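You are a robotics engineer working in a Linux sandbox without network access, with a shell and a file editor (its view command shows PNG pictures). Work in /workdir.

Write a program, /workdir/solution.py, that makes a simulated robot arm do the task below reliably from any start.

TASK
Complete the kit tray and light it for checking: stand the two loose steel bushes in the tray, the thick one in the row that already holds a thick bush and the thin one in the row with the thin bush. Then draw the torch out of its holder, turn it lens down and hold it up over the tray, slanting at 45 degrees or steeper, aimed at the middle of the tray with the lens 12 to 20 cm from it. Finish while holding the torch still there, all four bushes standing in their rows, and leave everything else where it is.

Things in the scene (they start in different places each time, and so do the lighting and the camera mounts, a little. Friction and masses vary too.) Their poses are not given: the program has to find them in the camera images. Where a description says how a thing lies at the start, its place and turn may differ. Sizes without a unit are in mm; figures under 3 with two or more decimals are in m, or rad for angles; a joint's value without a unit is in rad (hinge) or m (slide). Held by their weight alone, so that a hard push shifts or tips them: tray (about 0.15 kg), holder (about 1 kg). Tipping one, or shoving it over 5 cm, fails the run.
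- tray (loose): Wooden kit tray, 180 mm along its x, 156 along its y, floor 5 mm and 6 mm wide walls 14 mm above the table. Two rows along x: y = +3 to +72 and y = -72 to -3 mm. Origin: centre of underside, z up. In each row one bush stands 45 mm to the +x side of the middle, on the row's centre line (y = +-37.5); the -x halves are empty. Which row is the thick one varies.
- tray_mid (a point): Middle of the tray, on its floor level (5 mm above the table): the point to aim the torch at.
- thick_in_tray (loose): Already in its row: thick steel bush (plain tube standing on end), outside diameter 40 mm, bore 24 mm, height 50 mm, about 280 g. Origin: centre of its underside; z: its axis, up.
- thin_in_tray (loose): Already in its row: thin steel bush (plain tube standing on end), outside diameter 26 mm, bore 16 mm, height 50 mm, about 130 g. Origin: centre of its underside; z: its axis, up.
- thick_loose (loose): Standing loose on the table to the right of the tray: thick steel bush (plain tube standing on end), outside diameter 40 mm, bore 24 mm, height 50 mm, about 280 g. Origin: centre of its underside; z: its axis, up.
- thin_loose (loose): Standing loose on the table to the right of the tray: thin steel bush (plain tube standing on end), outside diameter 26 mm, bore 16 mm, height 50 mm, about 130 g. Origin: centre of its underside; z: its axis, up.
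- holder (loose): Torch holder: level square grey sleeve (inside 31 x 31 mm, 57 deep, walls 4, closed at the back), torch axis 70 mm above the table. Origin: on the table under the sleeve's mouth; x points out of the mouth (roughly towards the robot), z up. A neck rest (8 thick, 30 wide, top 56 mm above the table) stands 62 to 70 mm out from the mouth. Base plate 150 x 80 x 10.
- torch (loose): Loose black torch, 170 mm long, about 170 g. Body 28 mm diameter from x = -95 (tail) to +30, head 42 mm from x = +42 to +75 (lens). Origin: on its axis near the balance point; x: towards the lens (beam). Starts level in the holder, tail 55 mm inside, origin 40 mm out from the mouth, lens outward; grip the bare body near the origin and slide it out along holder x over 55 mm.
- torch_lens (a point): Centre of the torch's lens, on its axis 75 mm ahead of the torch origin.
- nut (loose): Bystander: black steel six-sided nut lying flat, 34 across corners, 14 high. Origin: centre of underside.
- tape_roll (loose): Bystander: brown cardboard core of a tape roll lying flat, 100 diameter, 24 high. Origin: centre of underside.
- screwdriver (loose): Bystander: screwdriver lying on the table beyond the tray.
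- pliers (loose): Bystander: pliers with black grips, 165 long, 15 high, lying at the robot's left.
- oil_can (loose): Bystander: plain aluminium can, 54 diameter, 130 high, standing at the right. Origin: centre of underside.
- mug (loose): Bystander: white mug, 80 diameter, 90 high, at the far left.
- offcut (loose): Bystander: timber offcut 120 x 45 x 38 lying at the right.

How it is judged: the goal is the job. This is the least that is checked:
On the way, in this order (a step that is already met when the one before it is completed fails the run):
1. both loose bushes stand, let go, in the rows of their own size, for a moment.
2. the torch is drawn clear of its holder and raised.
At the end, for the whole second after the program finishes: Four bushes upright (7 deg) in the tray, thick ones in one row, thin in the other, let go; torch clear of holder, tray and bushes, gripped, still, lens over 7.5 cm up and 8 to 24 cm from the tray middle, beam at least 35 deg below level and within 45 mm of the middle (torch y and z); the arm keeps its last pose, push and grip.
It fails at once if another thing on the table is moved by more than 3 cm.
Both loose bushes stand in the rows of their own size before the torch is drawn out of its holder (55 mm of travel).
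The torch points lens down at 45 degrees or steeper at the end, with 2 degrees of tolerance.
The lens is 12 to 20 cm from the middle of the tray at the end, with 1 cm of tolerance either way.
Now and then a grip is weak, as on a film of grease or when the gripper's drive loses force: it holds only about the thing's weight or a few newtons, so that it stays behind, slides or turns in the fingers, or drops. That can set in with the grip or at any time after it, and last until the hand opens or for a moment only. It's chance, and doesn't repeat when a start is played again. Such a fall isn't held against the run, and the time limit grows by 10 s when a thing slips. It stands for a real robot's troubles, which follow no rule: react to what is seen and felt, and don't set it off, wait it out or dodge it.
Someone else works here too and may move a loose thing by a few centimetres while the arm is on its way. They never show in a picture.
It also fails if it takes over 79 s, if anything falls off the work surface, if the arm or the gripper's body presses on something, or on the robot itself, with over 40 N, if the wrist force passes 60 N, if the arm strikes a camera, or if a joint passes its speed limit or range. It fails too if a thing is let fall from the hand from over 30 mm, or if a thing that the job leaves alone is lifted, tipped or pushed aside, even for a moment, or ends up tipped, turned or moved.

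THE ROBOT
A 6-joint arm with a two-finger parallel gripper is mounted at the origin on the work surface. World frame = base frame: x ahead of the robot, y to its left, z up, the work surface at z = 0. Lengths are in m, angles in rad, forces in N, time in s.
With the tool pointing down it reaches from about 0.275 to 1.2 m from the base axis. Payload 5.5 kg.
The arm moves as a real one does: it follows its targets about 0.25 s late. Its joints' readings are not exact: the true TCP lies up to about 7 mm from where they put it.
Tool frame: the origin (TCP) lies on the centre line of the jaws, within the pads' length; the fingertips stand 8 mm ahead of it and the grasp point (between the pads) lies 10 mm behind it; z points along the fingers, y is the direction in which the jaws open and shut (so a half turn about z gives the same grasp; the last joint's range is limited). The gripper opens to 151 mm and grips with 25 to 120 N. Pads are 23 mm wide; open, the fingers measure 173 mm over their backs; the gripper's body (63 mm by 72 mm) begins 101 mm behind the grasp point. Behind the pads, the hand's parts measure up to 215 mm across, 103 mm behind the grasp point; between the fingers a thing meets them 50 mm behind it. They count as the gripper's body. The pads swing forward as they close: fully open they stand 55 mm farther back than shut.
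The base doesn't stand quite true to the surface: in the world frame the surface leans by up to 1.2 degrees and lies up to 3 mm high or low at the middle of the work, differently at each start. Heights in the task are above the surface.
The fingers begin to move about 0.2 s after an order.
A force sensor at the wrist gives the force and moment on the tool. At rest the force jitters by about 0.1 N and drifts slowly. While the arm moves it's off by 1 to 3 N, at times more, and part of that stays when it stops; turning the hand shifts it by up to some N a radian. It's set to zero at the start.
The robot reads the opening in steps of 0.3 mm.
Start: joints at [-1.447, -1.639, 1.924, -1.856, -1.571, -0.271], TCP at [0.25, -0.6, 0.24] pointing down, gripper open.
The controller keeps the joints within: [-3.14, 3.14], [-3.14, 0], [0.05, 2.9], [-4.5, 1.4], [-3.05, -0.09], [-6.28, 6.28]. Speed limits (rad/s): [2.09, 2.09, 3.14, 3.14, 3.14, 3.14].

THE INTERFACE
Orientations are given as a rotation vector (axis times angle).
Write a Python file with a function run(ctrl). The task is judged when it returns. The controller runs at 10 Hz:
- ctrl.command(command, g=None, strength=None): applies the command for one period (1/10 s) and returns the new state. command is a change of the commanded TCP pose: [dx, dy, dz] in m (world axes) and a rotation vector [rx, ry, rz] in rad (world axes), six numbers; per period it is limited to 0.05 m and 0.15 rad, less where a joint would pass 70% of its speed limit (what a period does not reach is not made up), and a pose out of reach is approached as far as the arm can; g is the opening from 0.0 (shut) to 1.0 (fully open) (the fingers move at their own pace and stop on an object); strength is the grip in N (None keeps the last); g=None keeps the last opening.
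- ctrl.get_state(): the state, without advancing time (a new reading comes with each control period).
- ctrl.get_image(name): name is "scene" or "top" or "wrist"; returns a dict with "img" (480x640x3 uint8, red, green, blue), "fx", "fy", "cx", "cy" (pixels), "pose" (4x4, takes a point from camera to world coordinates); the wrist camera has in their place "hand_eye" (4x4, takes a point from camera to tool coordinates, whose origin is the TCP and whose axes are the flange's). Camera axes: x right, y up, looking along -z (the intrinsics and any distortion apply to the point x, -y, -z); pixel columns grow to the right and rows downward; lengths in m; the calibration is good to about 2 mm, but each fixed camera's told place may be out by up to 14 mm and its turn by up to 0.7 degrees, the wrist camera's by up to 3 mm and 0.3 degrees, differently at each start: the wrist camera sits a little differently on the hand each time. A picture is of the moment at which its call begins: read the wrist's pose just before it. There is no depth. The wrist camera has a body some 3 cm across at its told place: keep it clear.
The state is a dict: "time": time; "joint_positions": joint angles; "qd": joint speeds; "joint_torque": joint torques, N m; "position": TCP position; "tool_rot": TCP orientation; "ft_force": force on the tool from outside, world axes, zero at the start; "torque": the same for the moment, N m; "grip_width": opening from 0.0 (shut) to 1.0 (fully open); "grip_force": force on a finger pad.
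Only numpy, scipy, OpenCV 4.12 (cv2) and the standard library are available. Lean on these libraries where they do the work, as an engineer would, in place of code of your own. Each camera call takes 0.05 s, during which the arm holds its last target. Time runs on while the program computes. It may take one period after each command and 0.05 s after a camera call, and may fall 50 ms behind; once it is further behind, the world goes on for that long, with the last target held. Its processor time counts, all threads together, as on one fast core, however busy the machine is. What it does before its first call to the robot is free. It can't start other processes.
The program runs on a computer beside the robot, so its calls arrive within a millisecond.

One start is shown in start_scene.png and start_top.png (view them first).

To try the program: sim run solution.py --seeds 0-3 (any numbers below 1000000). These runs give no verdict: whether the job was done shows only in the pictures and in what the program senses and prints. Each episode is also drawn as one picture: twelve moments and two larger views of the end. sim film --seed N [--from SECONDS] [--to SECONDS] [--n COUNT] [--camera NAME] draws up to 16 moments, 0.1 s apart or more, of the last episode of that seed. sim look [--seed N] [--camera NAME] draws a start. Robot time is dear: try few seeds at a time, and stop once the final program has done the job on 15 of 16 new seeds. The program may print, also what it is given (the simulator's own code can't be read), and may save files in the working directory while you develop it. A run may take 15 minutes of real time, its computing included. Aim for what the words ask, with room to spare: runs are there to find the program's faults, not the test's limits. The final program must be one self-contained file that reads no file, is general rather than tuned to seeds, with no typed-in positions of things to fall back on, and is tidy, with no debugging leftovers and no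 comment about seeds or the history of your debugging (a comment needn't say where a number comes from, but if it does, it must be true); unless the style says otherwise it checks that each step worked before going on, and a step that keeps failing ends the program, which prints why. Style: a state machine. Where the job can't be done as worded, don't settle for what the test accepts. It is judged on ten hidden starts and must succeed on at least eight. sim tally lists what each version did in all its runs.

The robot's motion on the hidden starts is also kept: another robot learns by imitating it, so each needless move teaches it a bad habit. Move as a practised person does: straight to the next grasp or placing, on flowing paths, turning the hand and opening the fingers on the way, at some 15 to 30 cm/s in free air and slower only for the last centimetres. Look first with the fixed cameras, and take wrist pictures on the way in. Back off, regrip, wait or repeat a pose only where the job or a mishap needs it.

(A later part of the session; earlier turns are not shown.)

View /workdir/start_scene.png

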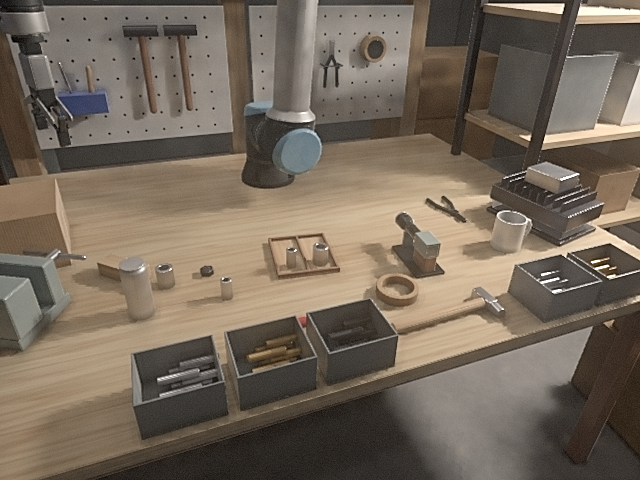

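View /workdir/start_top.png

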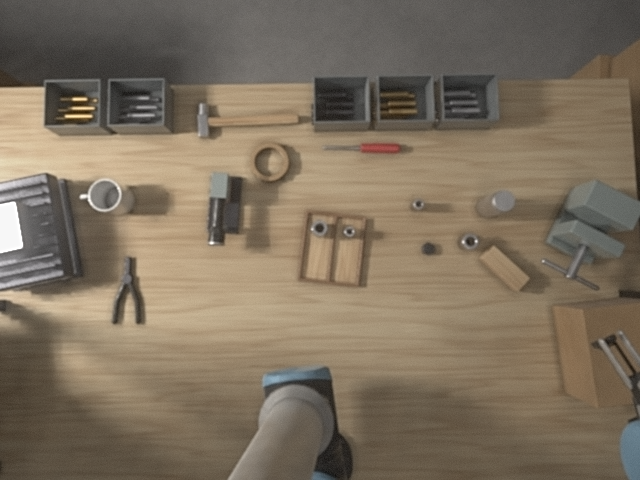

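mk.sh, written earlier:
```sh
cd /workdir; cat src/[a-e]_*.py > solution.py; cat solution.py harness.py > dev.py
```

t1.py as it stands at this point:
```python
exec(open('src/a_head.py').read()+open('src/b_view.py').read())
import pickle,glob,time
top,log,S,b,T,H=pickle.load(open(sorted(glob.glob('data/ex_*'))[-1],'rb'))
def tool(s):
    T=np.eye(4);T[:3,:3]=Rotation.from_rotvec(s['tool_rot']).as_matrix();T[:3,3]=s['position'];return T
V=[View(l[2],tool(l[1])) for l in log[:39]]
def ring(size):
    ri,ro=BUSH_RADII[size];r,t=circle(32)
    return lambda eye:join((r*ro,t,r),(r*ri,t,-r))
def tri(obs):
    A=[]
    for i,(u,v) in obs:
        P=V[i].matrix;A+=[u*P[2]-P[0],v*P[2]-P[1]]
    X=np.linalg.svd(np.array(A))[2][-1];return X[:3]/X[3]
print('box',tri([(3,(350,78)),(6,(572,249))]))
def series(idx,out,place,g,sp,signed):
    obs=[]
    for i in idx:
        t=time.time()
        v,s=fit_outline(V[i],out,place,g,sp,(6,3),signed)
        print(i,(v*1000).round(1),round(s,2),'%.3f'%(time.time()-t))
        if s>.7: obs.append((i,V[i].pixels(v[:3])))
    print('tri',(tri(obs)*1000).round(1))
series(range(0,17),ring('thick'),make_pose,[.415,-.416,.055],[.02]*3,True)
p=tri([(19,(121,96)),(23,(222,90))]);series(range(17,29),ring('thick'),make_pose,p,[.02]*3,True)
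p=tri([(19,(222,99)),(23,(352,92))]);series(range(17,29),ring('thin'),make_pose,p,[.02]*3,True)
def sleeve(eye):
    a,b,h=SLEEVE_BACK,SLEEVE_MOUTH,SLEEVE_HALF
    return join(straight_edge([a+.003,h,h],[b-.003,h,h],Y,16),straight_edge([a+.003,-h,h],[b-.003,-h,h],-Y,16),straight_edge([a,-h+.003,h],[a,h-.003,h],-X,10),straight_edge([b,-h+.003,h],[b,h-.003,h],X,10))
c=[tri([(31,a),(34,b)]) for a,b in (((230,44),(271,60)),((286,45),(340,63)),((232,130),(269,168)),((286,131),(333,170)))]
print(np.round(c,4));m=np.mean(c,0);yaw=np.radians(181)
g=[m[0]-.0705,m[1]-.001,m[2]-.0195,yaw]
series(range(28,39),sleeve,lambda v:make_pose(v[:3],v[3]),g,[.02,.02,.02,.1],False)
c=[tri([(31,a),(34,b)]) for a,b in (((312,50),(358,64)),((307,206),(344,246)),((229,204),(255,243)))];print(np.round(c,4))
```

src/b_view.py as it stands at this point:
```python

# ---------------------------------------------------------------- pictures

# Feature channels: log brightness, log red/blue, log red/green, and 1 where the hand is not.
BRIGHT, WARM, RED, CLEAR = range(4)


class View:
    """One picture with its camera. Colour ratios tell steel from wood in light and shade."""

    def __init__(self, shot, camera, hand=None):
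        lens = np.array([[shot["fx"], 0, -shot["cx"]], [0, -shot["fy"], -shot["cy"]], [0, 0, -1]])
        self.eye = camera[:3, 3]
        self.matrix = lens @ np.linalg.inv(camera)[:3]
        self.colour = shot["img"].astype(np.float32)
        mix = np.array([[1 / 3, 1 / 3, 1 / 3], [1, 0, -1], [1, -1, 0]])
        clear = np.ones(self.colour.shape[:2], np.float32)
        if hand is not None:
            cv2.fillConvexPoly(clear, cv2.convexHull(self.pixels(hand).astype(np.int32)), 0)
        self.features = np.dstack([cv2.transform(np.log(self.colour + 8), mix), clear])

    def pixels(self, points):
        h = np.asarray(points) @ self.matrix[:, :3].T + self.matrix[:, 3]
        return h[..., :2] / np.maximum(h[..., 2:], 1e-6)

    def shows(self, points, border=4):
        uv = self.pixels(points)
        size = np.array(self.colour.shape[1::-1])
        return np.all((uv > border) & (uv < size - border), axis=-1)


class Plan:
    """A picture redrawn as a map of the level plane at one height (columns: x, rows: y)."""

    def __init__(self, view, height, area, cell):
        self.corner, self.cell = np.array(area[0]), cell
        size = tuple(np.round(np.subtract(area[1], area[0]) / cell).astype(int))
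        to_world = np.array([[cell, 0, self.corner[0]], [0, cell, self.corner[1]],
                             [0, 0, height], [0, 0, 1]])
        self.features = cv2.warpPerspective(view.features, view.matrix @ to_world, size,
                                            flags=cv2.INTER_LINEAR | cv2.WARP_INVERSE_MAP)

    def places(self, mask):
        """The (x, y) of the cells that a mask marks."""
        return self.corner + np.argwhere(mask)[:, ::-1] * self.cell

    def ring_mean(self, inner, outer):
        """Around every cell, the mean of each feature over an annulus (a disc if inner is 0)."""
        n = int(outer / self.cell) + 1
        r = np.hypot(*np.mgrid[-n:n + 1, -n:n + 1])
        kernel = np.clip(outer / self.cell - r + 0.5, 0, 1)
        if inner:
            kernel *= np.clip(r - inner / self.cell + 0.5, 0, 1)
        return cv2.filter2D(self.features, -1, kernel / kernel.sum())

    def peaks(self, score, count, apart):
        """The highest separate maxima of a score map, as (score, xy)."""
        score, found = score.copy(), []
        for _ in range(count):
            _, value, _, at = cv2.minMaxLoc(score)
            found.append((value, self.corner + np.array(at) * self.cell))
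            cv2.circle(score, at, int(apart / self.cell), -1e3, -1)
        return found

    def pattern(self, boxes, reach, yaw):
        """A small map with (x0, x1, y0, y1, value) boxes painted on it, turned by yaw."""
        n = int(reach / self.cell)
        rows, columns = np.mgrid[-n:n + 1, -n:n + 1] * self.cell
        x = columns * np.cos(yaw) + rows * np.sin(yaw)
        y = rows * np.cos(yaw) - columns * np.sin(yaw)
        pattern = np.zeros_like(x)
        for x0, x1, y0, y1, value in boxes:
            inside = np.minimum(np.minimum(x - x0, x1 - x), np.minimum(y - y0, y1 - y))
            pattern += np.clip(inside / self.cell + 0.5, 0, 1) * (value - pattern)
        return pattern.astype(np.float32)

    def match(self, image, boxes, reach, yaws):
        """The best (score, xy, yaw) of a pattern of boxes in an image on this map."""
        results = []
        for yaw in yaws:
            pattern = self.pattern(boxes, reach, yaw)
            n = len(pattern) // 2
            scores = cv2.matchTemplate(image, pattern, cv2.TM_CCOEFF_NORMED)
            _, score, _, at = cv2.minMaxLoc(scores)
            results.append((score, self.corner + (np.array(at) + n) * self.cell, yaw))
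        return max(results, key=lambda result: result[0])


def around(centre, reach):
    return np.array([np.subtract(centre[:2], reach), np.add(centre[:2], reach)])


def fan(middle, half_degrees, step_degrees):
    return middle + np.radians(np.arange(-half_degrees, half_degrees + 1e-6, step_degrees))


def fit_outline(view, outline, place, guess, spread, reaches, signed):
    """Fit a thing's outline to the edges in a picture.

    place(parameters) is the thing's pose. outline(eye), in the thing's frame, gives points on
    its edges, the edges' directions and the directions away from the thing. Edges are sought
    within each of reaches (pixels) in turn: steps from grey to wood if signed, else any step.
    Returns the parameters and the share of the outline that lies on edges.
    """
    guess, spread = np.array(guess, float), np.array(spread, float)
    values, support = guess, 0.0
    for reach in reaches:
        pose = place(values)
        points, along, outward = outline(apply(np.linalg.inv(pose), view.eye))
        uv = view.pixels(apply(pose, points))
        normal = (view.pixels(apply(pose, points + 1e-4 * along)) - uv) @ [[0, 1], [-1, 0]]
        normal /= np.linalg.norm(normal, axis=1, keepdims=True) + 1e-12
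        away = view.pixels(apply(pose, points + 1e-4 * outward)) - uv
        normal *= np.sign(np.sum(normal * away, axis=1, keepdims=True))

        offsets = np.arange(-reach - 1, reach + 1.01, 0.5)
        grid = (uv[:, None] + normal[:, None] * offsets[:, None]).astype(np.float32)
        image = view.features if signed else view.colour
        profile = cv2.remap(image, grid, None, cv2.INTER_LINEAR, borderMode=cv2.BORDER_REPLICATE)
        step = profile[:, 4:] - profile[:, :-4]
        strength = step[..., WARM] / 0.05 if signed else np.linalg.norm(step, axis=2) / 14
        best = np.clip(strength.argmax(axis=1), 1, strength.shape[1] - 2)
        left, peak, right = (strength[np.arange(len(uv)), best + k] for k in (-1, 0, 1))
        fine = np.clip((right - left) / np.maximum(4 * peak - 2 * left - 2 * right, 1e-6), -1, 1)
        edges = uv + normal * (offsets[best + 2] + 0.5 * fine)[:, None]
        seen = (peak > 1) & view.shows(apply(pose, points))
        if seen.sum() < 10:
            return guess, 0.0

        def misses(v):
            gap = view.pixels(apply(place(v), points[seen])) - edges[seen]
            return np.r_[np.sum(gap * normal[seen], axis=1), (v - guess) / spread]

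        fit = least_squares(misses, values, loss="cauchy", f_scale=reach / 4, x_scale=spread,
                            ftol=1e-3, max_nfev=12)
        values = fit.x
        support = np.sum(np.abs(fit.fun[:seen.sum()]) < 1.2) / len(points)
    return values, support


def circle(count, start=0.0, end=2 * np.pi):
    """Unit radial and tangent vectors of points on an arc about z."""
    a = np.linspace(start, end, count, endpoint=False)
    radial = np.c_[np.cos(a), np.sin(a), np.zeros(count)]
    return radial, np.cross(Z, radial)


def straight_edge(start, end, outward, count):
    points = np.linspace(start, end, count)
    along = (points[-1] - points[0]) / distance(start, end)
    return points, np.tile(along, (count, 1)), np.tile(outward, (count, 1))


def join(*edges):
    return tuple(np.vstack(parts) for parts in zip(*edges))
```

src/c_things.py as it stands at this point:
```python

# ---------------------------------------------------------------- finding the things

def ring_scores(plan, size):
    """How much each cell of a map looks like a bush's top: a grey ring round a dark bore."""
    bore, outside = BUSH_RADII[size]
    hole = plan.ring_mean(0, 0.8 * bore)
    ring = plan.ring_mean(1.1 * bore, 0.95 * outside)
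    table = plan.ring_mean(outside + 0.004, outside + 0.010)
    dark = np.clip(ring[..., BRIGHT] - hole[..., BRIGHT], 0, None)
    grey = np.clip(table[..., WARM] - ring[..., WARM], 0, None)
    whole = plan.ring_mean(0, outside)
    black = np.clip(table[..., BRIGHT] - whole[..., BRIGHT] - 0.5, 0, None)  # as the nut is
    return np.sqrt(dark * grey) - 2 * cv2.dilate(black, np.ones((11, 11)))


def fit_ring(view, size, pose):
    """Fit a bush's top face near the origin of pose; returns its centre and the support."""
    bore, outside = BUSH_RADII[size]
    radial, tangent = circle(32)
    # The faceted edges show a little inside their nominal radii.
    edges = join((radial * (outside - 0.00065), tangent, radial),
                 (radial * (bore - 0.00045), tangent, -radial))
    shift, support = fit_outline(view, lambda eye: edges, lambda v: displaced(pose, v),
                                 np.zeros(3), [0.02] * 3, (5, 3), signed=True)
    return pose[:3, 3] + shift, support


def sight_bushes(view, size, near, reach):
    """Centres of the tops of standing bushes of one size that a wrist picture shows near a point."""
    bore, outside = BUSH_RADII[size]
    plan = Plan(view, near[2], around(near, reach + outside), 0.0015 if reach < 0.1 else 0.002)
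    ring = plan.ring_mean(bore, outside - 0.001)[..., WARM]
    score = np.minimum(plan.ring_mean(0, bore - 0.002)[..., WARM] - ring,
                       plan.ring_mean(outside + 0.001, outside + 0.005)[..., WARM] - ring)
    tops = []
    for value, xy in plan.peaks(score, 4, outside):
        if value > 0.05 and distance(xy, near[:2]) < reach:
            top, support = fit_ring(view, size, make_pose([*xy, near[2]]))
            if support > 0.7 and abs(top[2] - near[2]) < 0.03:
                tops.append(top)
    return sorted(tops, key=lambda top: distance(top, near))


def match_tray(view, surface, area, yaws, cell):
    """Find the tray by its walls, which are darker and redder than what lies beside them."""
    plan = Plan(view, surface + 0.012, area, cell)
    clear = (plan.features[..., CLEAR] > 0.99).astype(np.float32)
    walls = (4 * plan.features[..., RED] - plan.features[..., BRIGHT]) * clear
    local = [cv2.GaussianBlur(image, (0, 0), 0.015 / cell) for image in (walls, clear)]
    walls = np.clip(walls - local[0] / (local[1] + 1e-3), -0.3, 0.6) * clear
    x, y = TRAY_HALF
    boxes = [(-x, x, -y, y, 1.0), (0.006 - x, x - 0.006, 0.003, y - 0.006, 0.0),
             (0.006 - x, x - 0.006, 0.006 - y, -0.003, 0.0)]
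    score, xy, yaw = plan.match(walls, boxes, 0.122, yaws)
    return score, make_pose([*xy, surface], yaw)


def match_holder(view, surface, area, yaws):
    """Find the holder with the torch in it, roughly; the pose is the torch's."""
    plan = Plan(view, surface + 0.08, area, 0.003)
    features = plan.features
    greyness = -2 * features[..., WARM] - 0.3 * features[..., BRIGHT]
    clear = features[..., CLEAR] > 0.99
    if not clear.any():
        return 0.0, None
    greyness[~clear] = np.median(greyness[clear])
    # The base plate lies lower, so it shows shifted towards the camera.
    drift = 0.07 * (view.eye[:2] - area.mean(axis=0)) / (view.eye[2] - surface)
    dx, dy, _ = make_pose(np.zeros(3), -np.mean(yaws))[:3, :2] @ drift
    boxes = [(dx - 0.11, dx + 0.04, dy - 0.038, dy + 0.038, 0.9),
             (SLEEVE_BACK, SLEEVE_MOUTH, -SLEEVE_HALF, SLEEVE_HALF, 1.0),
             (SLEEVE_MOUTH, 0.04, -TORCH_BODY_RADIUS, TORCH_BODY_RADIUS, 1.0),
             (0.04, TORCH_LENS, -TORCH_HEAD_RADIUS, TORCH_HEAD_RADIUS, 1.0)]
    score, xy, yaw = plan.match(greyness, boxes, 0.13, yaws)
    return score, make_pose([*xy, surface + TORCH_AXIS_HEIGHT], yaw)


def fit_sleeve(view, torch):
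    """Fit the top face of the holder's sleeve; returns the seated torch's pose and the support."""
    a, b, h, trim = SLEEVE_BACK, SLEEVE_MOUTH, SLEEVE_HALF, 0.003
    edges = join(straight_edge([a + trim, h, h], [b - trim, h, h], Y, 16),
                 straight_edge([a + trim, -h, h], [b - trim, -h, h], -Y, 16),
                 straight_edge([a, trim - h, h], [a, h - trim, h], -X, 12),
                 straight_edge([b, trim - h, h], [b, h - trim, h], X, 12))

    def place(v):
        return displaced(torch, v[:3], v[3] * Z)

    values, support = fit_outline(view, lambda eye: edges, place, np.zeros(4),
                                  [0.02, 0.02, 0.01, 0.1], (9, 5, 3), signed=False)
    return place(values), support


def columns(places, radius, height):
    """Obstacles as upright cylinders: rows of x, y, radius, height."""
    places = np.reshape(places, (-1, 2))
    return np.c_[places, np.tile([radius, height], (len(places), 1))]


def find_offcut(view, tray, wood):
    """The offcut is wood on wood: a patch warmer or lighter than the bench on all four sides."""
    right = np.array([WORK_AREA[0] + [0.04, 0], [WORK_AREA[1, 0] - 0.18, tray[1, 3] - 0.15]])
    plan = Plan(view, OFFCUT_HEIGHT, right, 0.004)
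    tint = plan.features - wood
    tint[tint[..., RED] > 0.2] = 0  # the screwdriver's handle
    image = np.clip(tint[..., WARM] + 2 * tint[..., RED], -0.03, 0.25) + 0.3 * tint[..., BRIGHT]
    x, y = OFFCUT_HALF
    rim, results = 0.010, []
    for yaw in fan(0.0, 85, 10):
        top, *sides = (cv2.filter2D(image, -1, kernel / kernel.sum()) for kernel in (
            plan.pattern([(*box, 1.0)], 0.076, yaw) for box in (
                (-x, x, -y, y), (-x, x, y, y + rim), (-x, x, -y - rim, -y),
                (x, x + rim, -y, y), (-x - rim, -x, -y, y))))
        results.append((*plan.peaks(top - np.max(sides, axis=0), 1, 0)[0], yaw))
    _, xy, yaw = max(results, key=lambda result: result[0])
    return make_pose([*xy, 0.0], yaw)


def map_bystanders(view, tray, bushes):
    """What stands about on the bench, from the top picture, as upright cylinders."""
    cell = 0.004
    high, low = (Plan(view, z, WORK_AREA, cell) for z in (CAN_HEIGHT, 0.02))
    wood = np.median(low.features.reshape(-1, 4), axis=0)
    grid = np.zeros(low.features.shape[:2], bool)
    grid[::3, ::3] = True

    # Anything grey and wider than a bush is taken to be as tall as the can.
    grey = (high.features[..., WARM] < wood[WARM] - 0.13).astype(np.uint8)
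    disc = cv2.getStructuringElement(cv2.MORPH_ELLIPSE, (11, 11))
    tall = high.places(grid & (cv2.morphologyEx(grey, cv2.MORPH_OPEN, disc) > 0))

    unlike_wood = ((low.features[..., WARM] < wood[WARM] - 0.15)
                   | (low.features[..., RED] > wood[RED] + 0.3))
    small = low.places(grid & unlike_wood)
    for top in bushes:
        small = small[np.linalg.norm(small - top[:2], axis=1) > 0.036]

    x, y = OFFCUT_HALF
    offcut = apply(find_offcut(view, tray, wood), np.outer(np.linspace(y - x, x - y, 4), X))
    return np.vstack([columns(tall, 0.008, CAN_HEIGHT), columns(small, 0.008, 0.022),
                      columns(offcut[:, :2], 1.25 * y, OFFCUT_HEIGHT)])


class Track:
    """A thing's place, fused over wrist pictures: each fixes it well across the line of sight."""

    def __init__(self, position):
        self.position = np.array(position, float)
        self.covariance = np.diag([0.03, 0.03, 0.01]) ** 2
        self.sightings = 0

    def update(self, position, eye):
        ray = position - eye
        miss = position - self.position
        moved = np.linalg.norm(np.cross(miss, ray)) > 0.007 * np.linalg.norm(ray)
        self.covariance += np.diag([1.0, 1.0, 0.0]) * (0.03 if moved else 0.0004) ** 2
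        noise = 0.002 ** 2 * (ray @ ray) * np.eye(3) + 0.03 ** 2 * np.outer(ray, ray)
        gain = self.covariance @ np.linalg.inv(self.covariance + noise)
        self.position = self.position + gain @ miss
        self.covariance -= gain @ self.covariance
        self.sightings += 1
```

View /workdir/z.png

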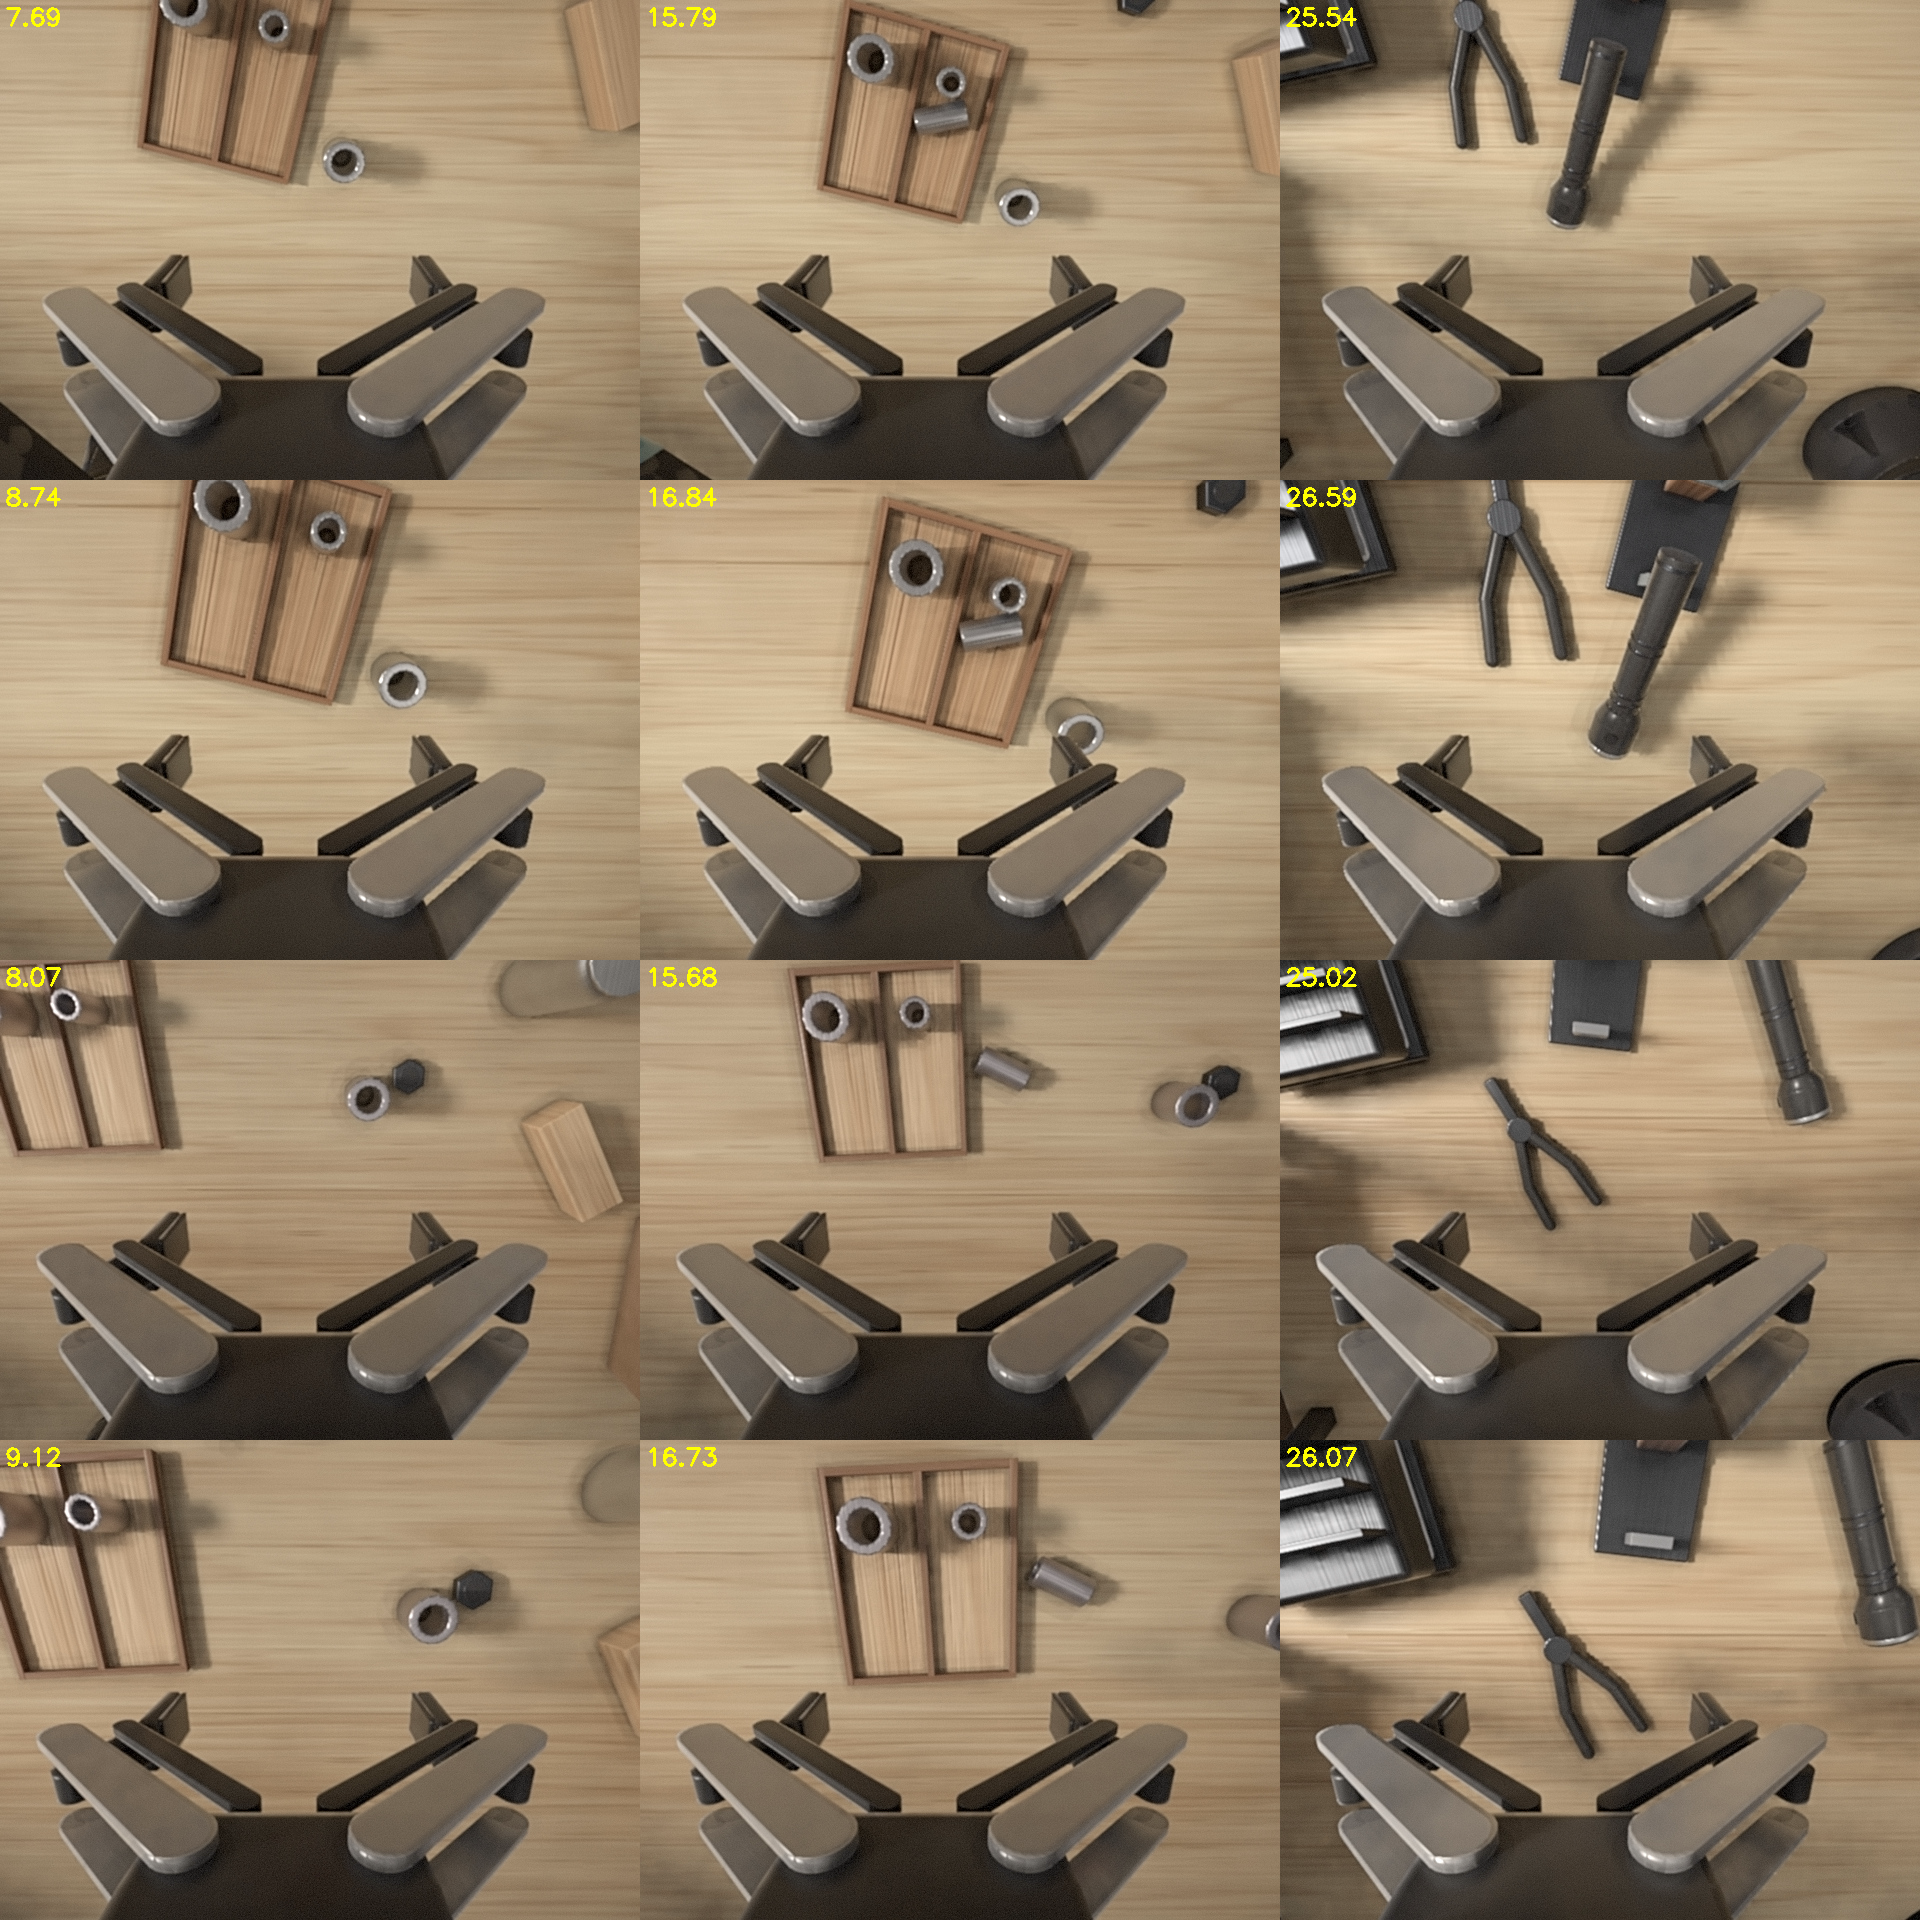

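```bash
cd /workdir; python3 - <<'E'
s=open('src/b_view.py').read()
a=s.index("def fit_outline("); b=s.index("def circle(")
s=s[:a]+'''def fit_edges(view, edges, place, spread, reaches, steel=False):
    """Fit a thing's edges to a picture; returns its pose and the share of edge points that fit.

    edges holds, in the thing's frame, points, the edges' directions there and the directions
    away from the thing. place(parameters) is its pose, expected within spread of zero. Edges
    are sought within each of reaches (pixels) in turn: any step in colour, or for steel only
    a step to something warmer or darker.
    """
    points, along, outward = edges
    spread = np.array(spread, float)
    values, support = np.zeros(len(spread)), 0.0
    if len(points) < 20:
        return place(values), 0.0
    for reach in reaches:
        pose = place(values)
        uv = view.pixels(apply(pose, points))
        normal = (view.pixels(apply(pose, points + 1e-4 * along)) - uv) @ [[0, 1], [-1, 0]]
        normal /= np.linalg.norm(normal, axis=1, keepdims=True) + 1e-12
        away = view.pixels(apply(pose, points + 1e-4 * outward)) - uv
        normal *= np.sign(np.sum(normal * away, axis=1, keepdims=True))

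        offsets = np.arange(-reach - 1, reach + 1.01, 0.5)
        grid = (uv[:, None] + normal[:, None] * offsets[:, None]).astype(np.float32)
        profile = cv2.remap(view.features, grid, None, cv2.INTER_LINEAR,
                            borderMode=cv2.BORDER_REPLICATE)
        step = profile[:, 4:] - profile[:, :-4]
        warmer, darker = step[..., WARM] / 0.06, -step[..., BRIGHT] / 0.12
        if steel:
            warmer, darker = np.maximum(warmer, 0), np.maximum(darker, 0) / 1.5
        strength = np.hypot(warmer, darker)
        best = np.clip(strength.argmax(axis=1), 1, strength.shape[1] - 2)
        left, peak, right = (strength[np.arange(len(uv)), best + k] for k in (-1, 0, 1))
        fine = np.clip((right - left) / np.maximum(4 * peak - 2 * left - 2 * right, 1e-6), -1, 1)
        found = uv + normal * (offsets[best + 2] + 0.5 * fine)[:, None]
        seen = (peak > 1) & view.shows(apply(pose, points))
        if seen.sum() < 10:
            return pose, 0.0

        def misses(v):
            gap = view.pixels(apply(place(v), points[seen])) - found[seen]
            return np.r_[np.sum(gap * normal[seen], axis=1), v / spread]

        fit = least_squares(misses, values, loss="cauchy", f_scale=reach / 4, x_scale=spread,
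                            ftol=1e-3, max_nfev=12)
        values = fit.x
        support = np.sum(np.abs(fit.fun[:seen.sum()]) < 1.2) / len(points)
    return place(values), support


def in_sight(view, pose, edges):
    """The edge points of a thing at pose that are in the picture and not behind the hand."""
    world = apply(pose, edges[0])
    keep = view.shows(world)
    column, row = view.pixels(world[keep]).astype(int).T
    keep[keep] = view.features[row, column, CLEAR] > 0
    return tuple(part[keep] for part in edges)


'''+s[b:]
a=s.index("def circle("); b=s.index("def straight_edge(")
s=s[:a]+'''def circle(count):
    """Unit radial and tangent vectors of points on a circle about z."""
    angles = np.linspace(0, 2 * np.pi, count, endpoint=False)
    radial = np.c_[np.cos(angles), np.sin(angles), np.zeros(count)]
    return radial, np.cross(Z, radial)


'''+s[b:]
s+='''
def turned_outline(view, pose, sections, ends):
    """The silhouette of a turned part that lies along the x axis of pose.

    sections are (x0, r0, x1, r1, points a side); ends are (x, r, +1 or -1 as it faces).
    """
    eye = apply(np.linalg.inv(pose), view.eye)
    bearing, reach = np.arctan2(eye[2], eye[1]), np.hypot(eye[1], eye[2])

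    def radial(angle):
        return np.stack([np.zeros_like(angle), np.cos(angle), np.sin(angle)], axis=-1)

    edges = []
    for x0, r0, x1, r1, count in sections:
        for side in (-1, 1):
            out = radial(bearing + side * np.arccos(r0 / reach))
            edges.append(straight_edge(x0 * X + r0 * out, x1 * X + r1 * out, out, count))
    for x, r, facing in ends:
        far_side = np.pi if (eye[0] - x) * facing > 0 else 0.0
        out = radial(bearing + far_side + np.linspace(-0.9, 0.9, 10))
        edges.append((x * X + r * out, np.cross(X, out), np.tile(facing * X, (10, 1))))
    return join(*edges)

'''
open('src/b_view.py','w').write(s)

s=open('src/c_things.py').read()
s=s.replace('''    shift, support = fit_outline(view, lambda eye: edges, lambda v: displaced(pose, v),
                                 np.zeros(3), [0.02] * 3, (5, 3), signed=True)
    return pose[:3, 3] + shift, support
''','''    top, support = fit_edges(view, edges, lambda v: displaced(pose, v), [0.02] * 3, (5, 3), True)
    return top[:3, 3], support
''')
a=s.index("def fit_sleeve("); b=s.index("def columns(")
s=s[:a]+'''TORCH_BODY = (-0.084, TORCH_BODY_RADIUS, -0.024, TORCH_BODY_RADIUS, 18)
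TORCH_NECK = (-0.018, TORCH_BODY_RADIUS, 0.026, TORCH_BODY_RADIUS, 8)
TORCH_TAPER = (0.032, 0.0152, 0.040, 0.0198, 4)
TORCH_HEAD = (0.045, TORCH_HEAD_RADIUS, 0.068, TORCH_HEAD_RADIUS, 7)
TORCH_ENDS = ((TORCH_TAIL, TORCH_BODY_RADIUS, -1), (TORCH_LENS, TORCH_HEAD_RADIUS, 1))


def fit_holder(view, torch):
    """Fit the sleeve's top face and the seated torch; returns the torch's pose and the support."""
    a, b, h, trim = SLEEVE_BACK, SLEEVE_MOUTH, SLEEVE_HALF, 0.003
    edges = join(straight_edge([a + trim, h, h], [b - trim, h, h], Y, 16),
                 straight_edge([a + trim, -h, h], [b - trim, -h, h], -Y, 16),
                 straight_edge([a, trim - h, h], [a, h - trim, h], -X, 10),
                 straight_edge([b, trim - h, h], [b, h - trim, h], X, 14),
                 turned_outline(view, torch, [TORCH_TAPER, TORCH_HEAD], TORCH_ENDS[1:]))
    return fit_edges(view, in_sight(view, torch, edges),
                     lambda v: displaced(torch, v[:3], v[3] * Z),
                     [0.02, 0.02, 0.01, 0.1], (9, 5, 3))


def fit_torch(view, torch):
    """Fit the torch alone, at any slant; returns its pose and the support."""
    edges = turned_outline(view, torch, [TORCH_BODY, TORCH_NECK, TORCH_TAPER, TORCH_HEAD],
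                           TORCH_ENDS)
    return fit_edges(view, in_sight(view, torch, edges),
                     lambda v: displaced(torch @ make_pose(np.zeros(3), 0, v[4]), v[:3], v[3] * Z),
                     [0.02, 0.02, 0.01, 0.1, 0.15], (10, 5, 3))


def fit_held_torch(view, torch):
    """Fit the part of the torch that sticks out behind the fingers; it can slide and tilt."""
    edges = turned_outline(view, torch, [TORCH_BODY], TORCH_ENDS[:1])
    return fit_edges(view, edges, lambda v: torch @ make_pose(v[:3], v[3], v[4]),
                     [0.01, 0.002, 0.001, 0.02, 0.1], (8, 4, 3))


'''+s[b:]
open('src/c_things.py','w').write(s)
E
sh mk.sh; cat > t5.py <<'E'
exec(open('lib.py').read())
def show(v,img,pose,edges,col=(0,255,0)):
    for p in v.pixels(apply(pose,edges[0])): cv2.circle(img,tuple((p*16).round().astype(int)),8,col,-1,cv2.LINE_AA,4)
def ypr(T): return np.r_[T[:3,3]*1000,np.degrees(heading(T)),-np.degrees(np.arcsin(T[2,0]))].round(1)
if __name__=='__main__':
  top,log,S,b,T,H=pickle.load(open(sorted(glob.glob('data/ex_*'))[-1],'rb'))
  for size,p,idx in (('thick',[.4152,-.4162,.0571],range(2,17,2)),('thick',[.5359,.0522,.0622],range(19,29,2)),('thin',[.530,-.0233,.0624],range(19,29,2))):
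    print(size,p,[(round(fit_ring(view(log[i]),size,make_pose(p))[0][2]*1e3,1),round(fit_ring(view(log[i]),size,make_pose(p))[1],2)) for i in idx])
  g=make_pose([.593,.2966,.079],np.pi)
  for i in range(28,39):
    v=view(log[i]);r,s=fit_holder(v,g);print(i,ypr(r),round(s,2))
  sh,st=load('_541')
  ims=[]
  g=make_pose([.6285,.2483,.0747],np.radians(-166.7))
  for x in sh:
    if x[0]=='wrist' and 15.7<x[1]['time']<18.2:
        v=view(x);r,s=fit_holder(v,g);print(round(x[1]['time'],2),ypr(r),round(s,2))
  held=np.linalg.inv(tool(at(sh,18.1)[1]))@g
  for x in sh:
    if x[0]=='wrist' and 18.8<x[1]['time']:
        v=view(x);T=tool(x[1]);r,s=fit_held_torch(v,T@held);print('held',round(x[1]['time'],2),ypr(np.linalg.inv(T@held)@r),round(s,2))
  for t,size in ((4.1,'thin'),(5,'thin'),(6,'thin'),(10.8,'thick'),(12,'thick'),(13,'thick')):
    x=at(sh,t);T=tool(x[1]);p,s=fit_ring(view(x),size,make_pose(apply(T,[0,0,-.023])));print(t,(apply(np.linalg.inv(T),p)*1e3).round(1),s)
  for t in (16.6,21.9):
    x=at(sh,t);v=view(x);im=x[2]['img'].copy();P=g if t<18 else tool(x[1])@held
    show(v,im,P,turned_outline(v,P,[TORCH_BODY,TORCH_NECK,TORCH_TAPER,TORCH_HEAD],TORCH_ENDS));ims.append(cv2.resize(im[:400,200:400],None,fx=3,fy=3,interpolation=cv2.INTER_CUBIC))
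  x=log[34];v=view(x);im=x[2]['img'].copy();P=fit_holder(v,make_pose([.593,.2966,.079],np.pi))[0]
  show(v,im,P,turned_outline(v,P,[TORCH_BODY,TORCH_NECK,TORCH_TAPER,TORCH_HEAD],TORCH_ENDS));ims.append(cv2.resize(im[:400,200:400],None,fx=3,fy=3,interpolation=cv2.INTER_CUBIC))
  sheet(ims)
E
python3 t5.py
```

View /workdir/z.png

```text
thick [0.4152, -0.4162, 0.0571] [(np.float64(60.1), np.float64(1.0)), (np.float64(63.3), np.float64(1.0)), (np.float64(60.8), np.float64(1.0)), (np.float64(58.1), np.float64(0.98)), (np.float64(58.2), np.float64(0.8)), (np.float64(58.4), np.float64(0.62)), (np.float64(58.8), np.float64(0.97)), (np.float64(58.8), np.float64(1.0))]
thick [0.5359, 0.0522, 0.0622] [(np.float64(67.6), np.float64(0.88)), (np.float64(64.7), np.float64(0.92)), (np.float64(65.7), np.float64(0.83)), (np.float64(65.3), np.float64(0.91)), (np.float64(61.1), np.float64(0.91))]
thin [0.53, -0.0233, 0.0624] [(np.float64(63.8), np.float64(0.91)), (np.float64(60.2), np.float64(0.89)), (np.float64(60.4), np.float64(0.8)), (np.float64(58.0), np.float64(0.88)), (np.float64(58.2), np.float64(1.0))]
28 [ 592.7  306.    66.6 -179.6   -0. ] 0.8
29 [596.2 304.8  62.  179.4  -0. ] 0.73
30 [593.7 297.1  75.8 179.8  -0. ] 0.62
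31 [593.9 295.4  87.7 179.9  -0. ] 0.76
32 [594.1 296.4  87.1 179.7  -0. ] 1.0
33 [594.3 296.3  85.4 179.8  -0. ] 1.0
34 [594.5 296.5  85.2 179.7  -0. ] 1.0
35 [594.6 296.2  84.6 179.8  -0. ] 1.0
36 [595.5 296.4  85.4 179.6  -0. ] 1.0
37 [595.6 296.4  83.5 179.6  -0. ] 1.0
38 [595.8 296.2  83.5 179.8  -0. ] 1.0
15.85 [ 628.5  248.3   74.7 -166.7   -0. ] 0.0
16.1 [ 628.4  250.3   60.3 -167.4   -0. ] 0.62
16.35 [ 628.7  249.2   66.2 -166.8   -0. ] 0.81
16.6 [ 628.1  248.8   76.6 -167.3   -0. ] 0.87
16.85 [ 628.3  248.3   75.6 -166.7   -0. ] 0.98
17.1 [ 628.7  248.2   76.2 -166.6   -0. ] 0.96
17.35 [ 628.8  248.2   76.  -166.7   -0. ] 0.98
18.1 [ 629.2  248.1   77.3 -166.7   -0. ] 0.91
held 18.85 [ -0.9  -3.    0.   -0.9 -17.9] 0.48
held 19.1 [-0.8 -2.3 -0.4 -0.  -5.4] 0.85
held 19.35 [-1.2 -2.  -0.2  0.2 -6.2] 0.83
held 19.6 [ -3.2  -2.   -0.1   0.  -17.2] 0.87
held 19.85 [-1.6 -1.6 -0.1  0.7  2.8] 0.52
held 20.1 [-0.2 -2.7 -0.5 -1.1 -5.5] 0.65
held 20.35 [ -1.1  -2.4 -14.2  -0.5   0.8] 0.85
held 20.6 [ -0.9  -2.6 -13.2  -0.6  -0.1] 0.98
held 20.85 [-0.  -2.  -0.5 -0.2 -8.6] 0.93
held 21.1 [ -0.4  -2.2  -0.3  -0.3 -10.4] 0.91
held 21.65 [ -0.4  -2.   -0.5  -0.1 -11.3] 0.93
held 21.9 [ -0.3  -2.1  -0.4  -0.2 -11.3] 0.87
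4.1 [  0.5  -1.7 -24.1] 0.671875
5 [  0.2  -1.7 -23.1] 0.578125
6 [ -0.4  -1.8 -21.3] 0.578125
10.8 [  1.2  -1.7 -25. ] 0.671875
12 [  0.9  -2.3 -23.7] 0.53125
13 [  0.8  -2.2 -22.7] 0.53125
```

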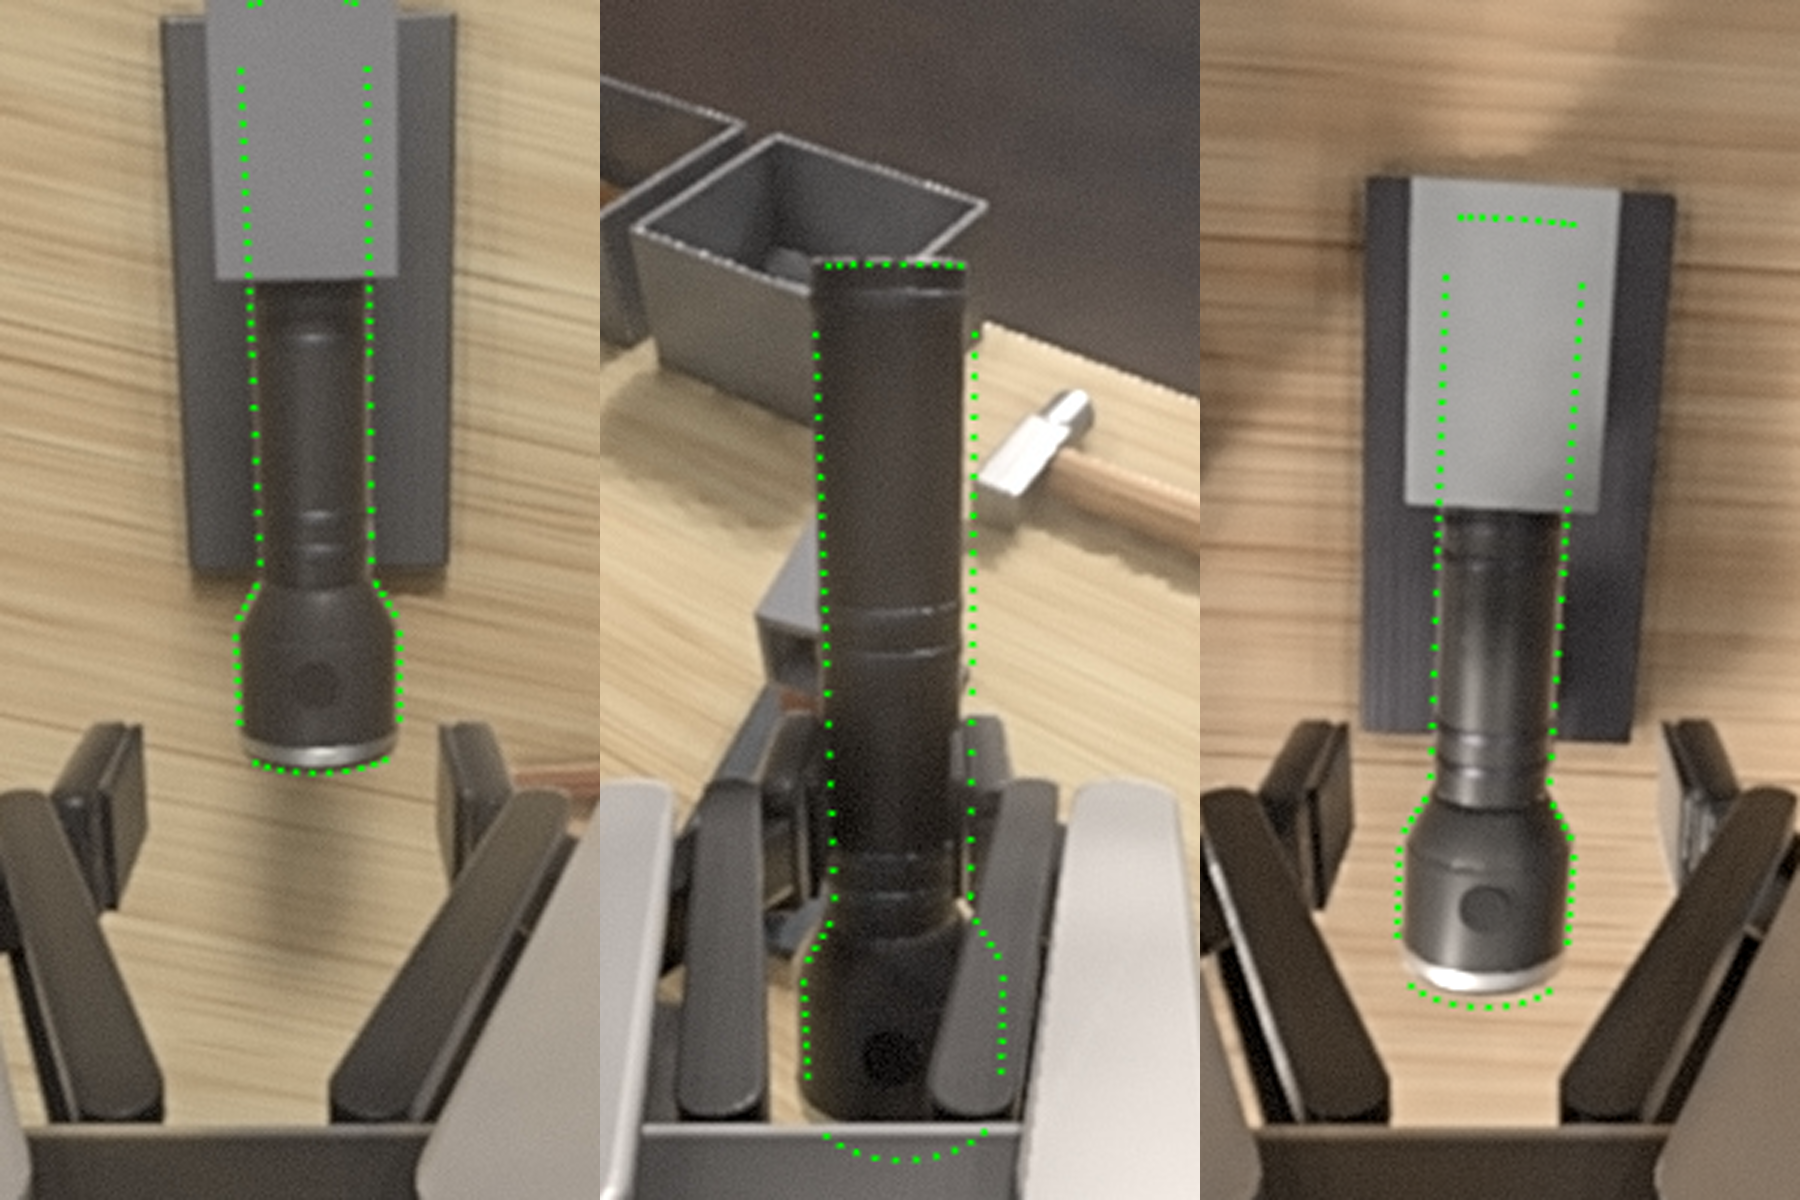

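```bash
cd /workdir; cat > t6.py <<'E'
exec(open('t5.py').read().split("if __name__")[0])
top,log,S,b,T,H=pickle.load(open(sorted(glob.glob('data/ex_*'))[-1],'rb'))
sh,st=load('_541')
def rays(obs):
    A=np.zeros((3,3));bb=np.zeros(3)
    for e,p in obs:
        d=(p-e)/np.linalg.norm(p-e);M=np.eye(3)-np.outer(d,d);A+=M;bb+=M@e
    return np.linalg.solve(A,bb)
for shots,g in (([log[i] for i in range(30,39)],make_pose([.594,.2966,.082],np.pi)),([x for x in sh if x[0]=='wrist' and 16<x[1]['time']<17.5],make_pose([.6285,.2483,.0747],np.radians(-166.7)))):
    o1=[];o2=[]
    for x in shots:
        v=view(x);a,b,h,trim=SLEEVE_BACK,SLEEVE_MOUTH,SLEEVE_HALF,.003
        e = join(straight_edge([a + trim, h, h], [b - trim, h, h], Y, 16),straight_edge([a + trim, -h, h], [b - trim, -h, h], -Y, 16),straight_edge([a, trim - h, h], [a, h - trim, h], -X, 10),straight_edge([b, trim - h, h], [b, h - trim, h], X, 14))
        r,s=fit_edges(v,e,lambda q:displaced(g,q[:3],q[3]*Z),[.02,.02,.02,.1],(4,3))
        if s>.8:o1.append((v.eye,apply(r,[-.0705,0,h])))
        r2,s2=fit_edges(v,turned_outline(v,g,[TORCH_TAPER,TORCH_HEAD],TORCH_ENDS[1:]),lambda q:displaced(g,q[:3]),[.02,.02,.02],(5,3))
        if s2>.8:o2.append((v.eye,apply(r2,[.055,0,0])))
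        print(ypr(r),round(s,2),ypr(r2),round(s2,2))
    print('sleeve top',rays(o1).round(4),'head',rays(o2).round(4))
x=at(sh,22,'scene');v=view(x);im=x[2]['img'].copy()
held=np.linalg.inv(tool(at(sh,18.1)[1]))@g;P=tool(x[1])@held
show(v,im,P,turned_outline(v,P,[TORCH_BODY,TORCH_NECK,TORCH_TAPER,TORCH_HEAD],TORCH_ENDS))
sheet([cv2.resize(im[80:320,230:530],None,fx=4,fy=4,interpolation=cv2.INTER_CUBIC)],1)
E
python3 t6.py
```

View /workdir/z.png

```text
[593.4 294.   88.3 179.7  -0. ] 0.8 [589.4 301.9  62.1 180.   -0. ] 0.94
[595.1 292.5 103.9 179.7  -0. ] 0.77 [586.9 299.2  59.7 180.   -0. ] 0.81
[594.1 296.4  87.2 179.7  -0. ] 1.0 [585.8 297.2  60.2 180.   -0. ] 0.94
[594.3 296.3  85.4 179.7  -0. ] 1.0 [586.3 296.9  63.8 180.   -0. ] 0.91
[594.5 296.5  85.2 179.6  -0. ] 1.0 [587.4 296.8  67.5 180.   -0. ] 1.0
[594.6 296.2  84.7 179.8  -0. ] 1.0 [587.  296.7  67.5 180.   -0. ] 0.97
[595.5 296.5  85.3 179.6  -0. ] 1.0 [586.1 296.7  68.4 180.   -0. ] 0.91
[595.6 296.4  83.5 179.6  -0. ] 1.0 [584.6 296.7  68.6 180.   -0. ] 0.81
[595.8 296.4  83.5 179.6  -0. ] 1.0 [583.1 296.8  68.  180.   -0. ] 0.75
sleeve top [0.6648 0.2961 0.0991] head [0.5392 0.2965 0.0808]
[ 628.5  248.3   74.7 -166.7   -0. ] 0.0 [ 628.3  250.8   61.4 -166.7   -0. ] 0.62
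[ 628.5  248.3   74.7 -166.7   -0. ] 0.0 [ 628.8  249.1   66.8 -166.7   -0. ] 0.72
[ 628.2  248.3   77.5 -166.9   -0. ] 0.73 [ 623.9  247.8   58.6 -166.7   -0. ] 0.81
[ 628.4  248.2   75.6 -166.6   -0. ] 0.98 [ 617.3  245.7   50.5 -166.7   -0. ] 0.81
[ 628.7  248.2   76.3 -166.6   -0. ] 0.96 [ 627.5  247.2   77.3 -166.7   -0. ] 0.47
[ 628.8  248.2   76.1 -166.8   -0. ] 0.98 [ 635.   247.8   84.5 -166.7   -0. ] 0.53
sleeve top [0.6972 0.2643 0.0906] head [0.5757 0.2364 0.0776]
```

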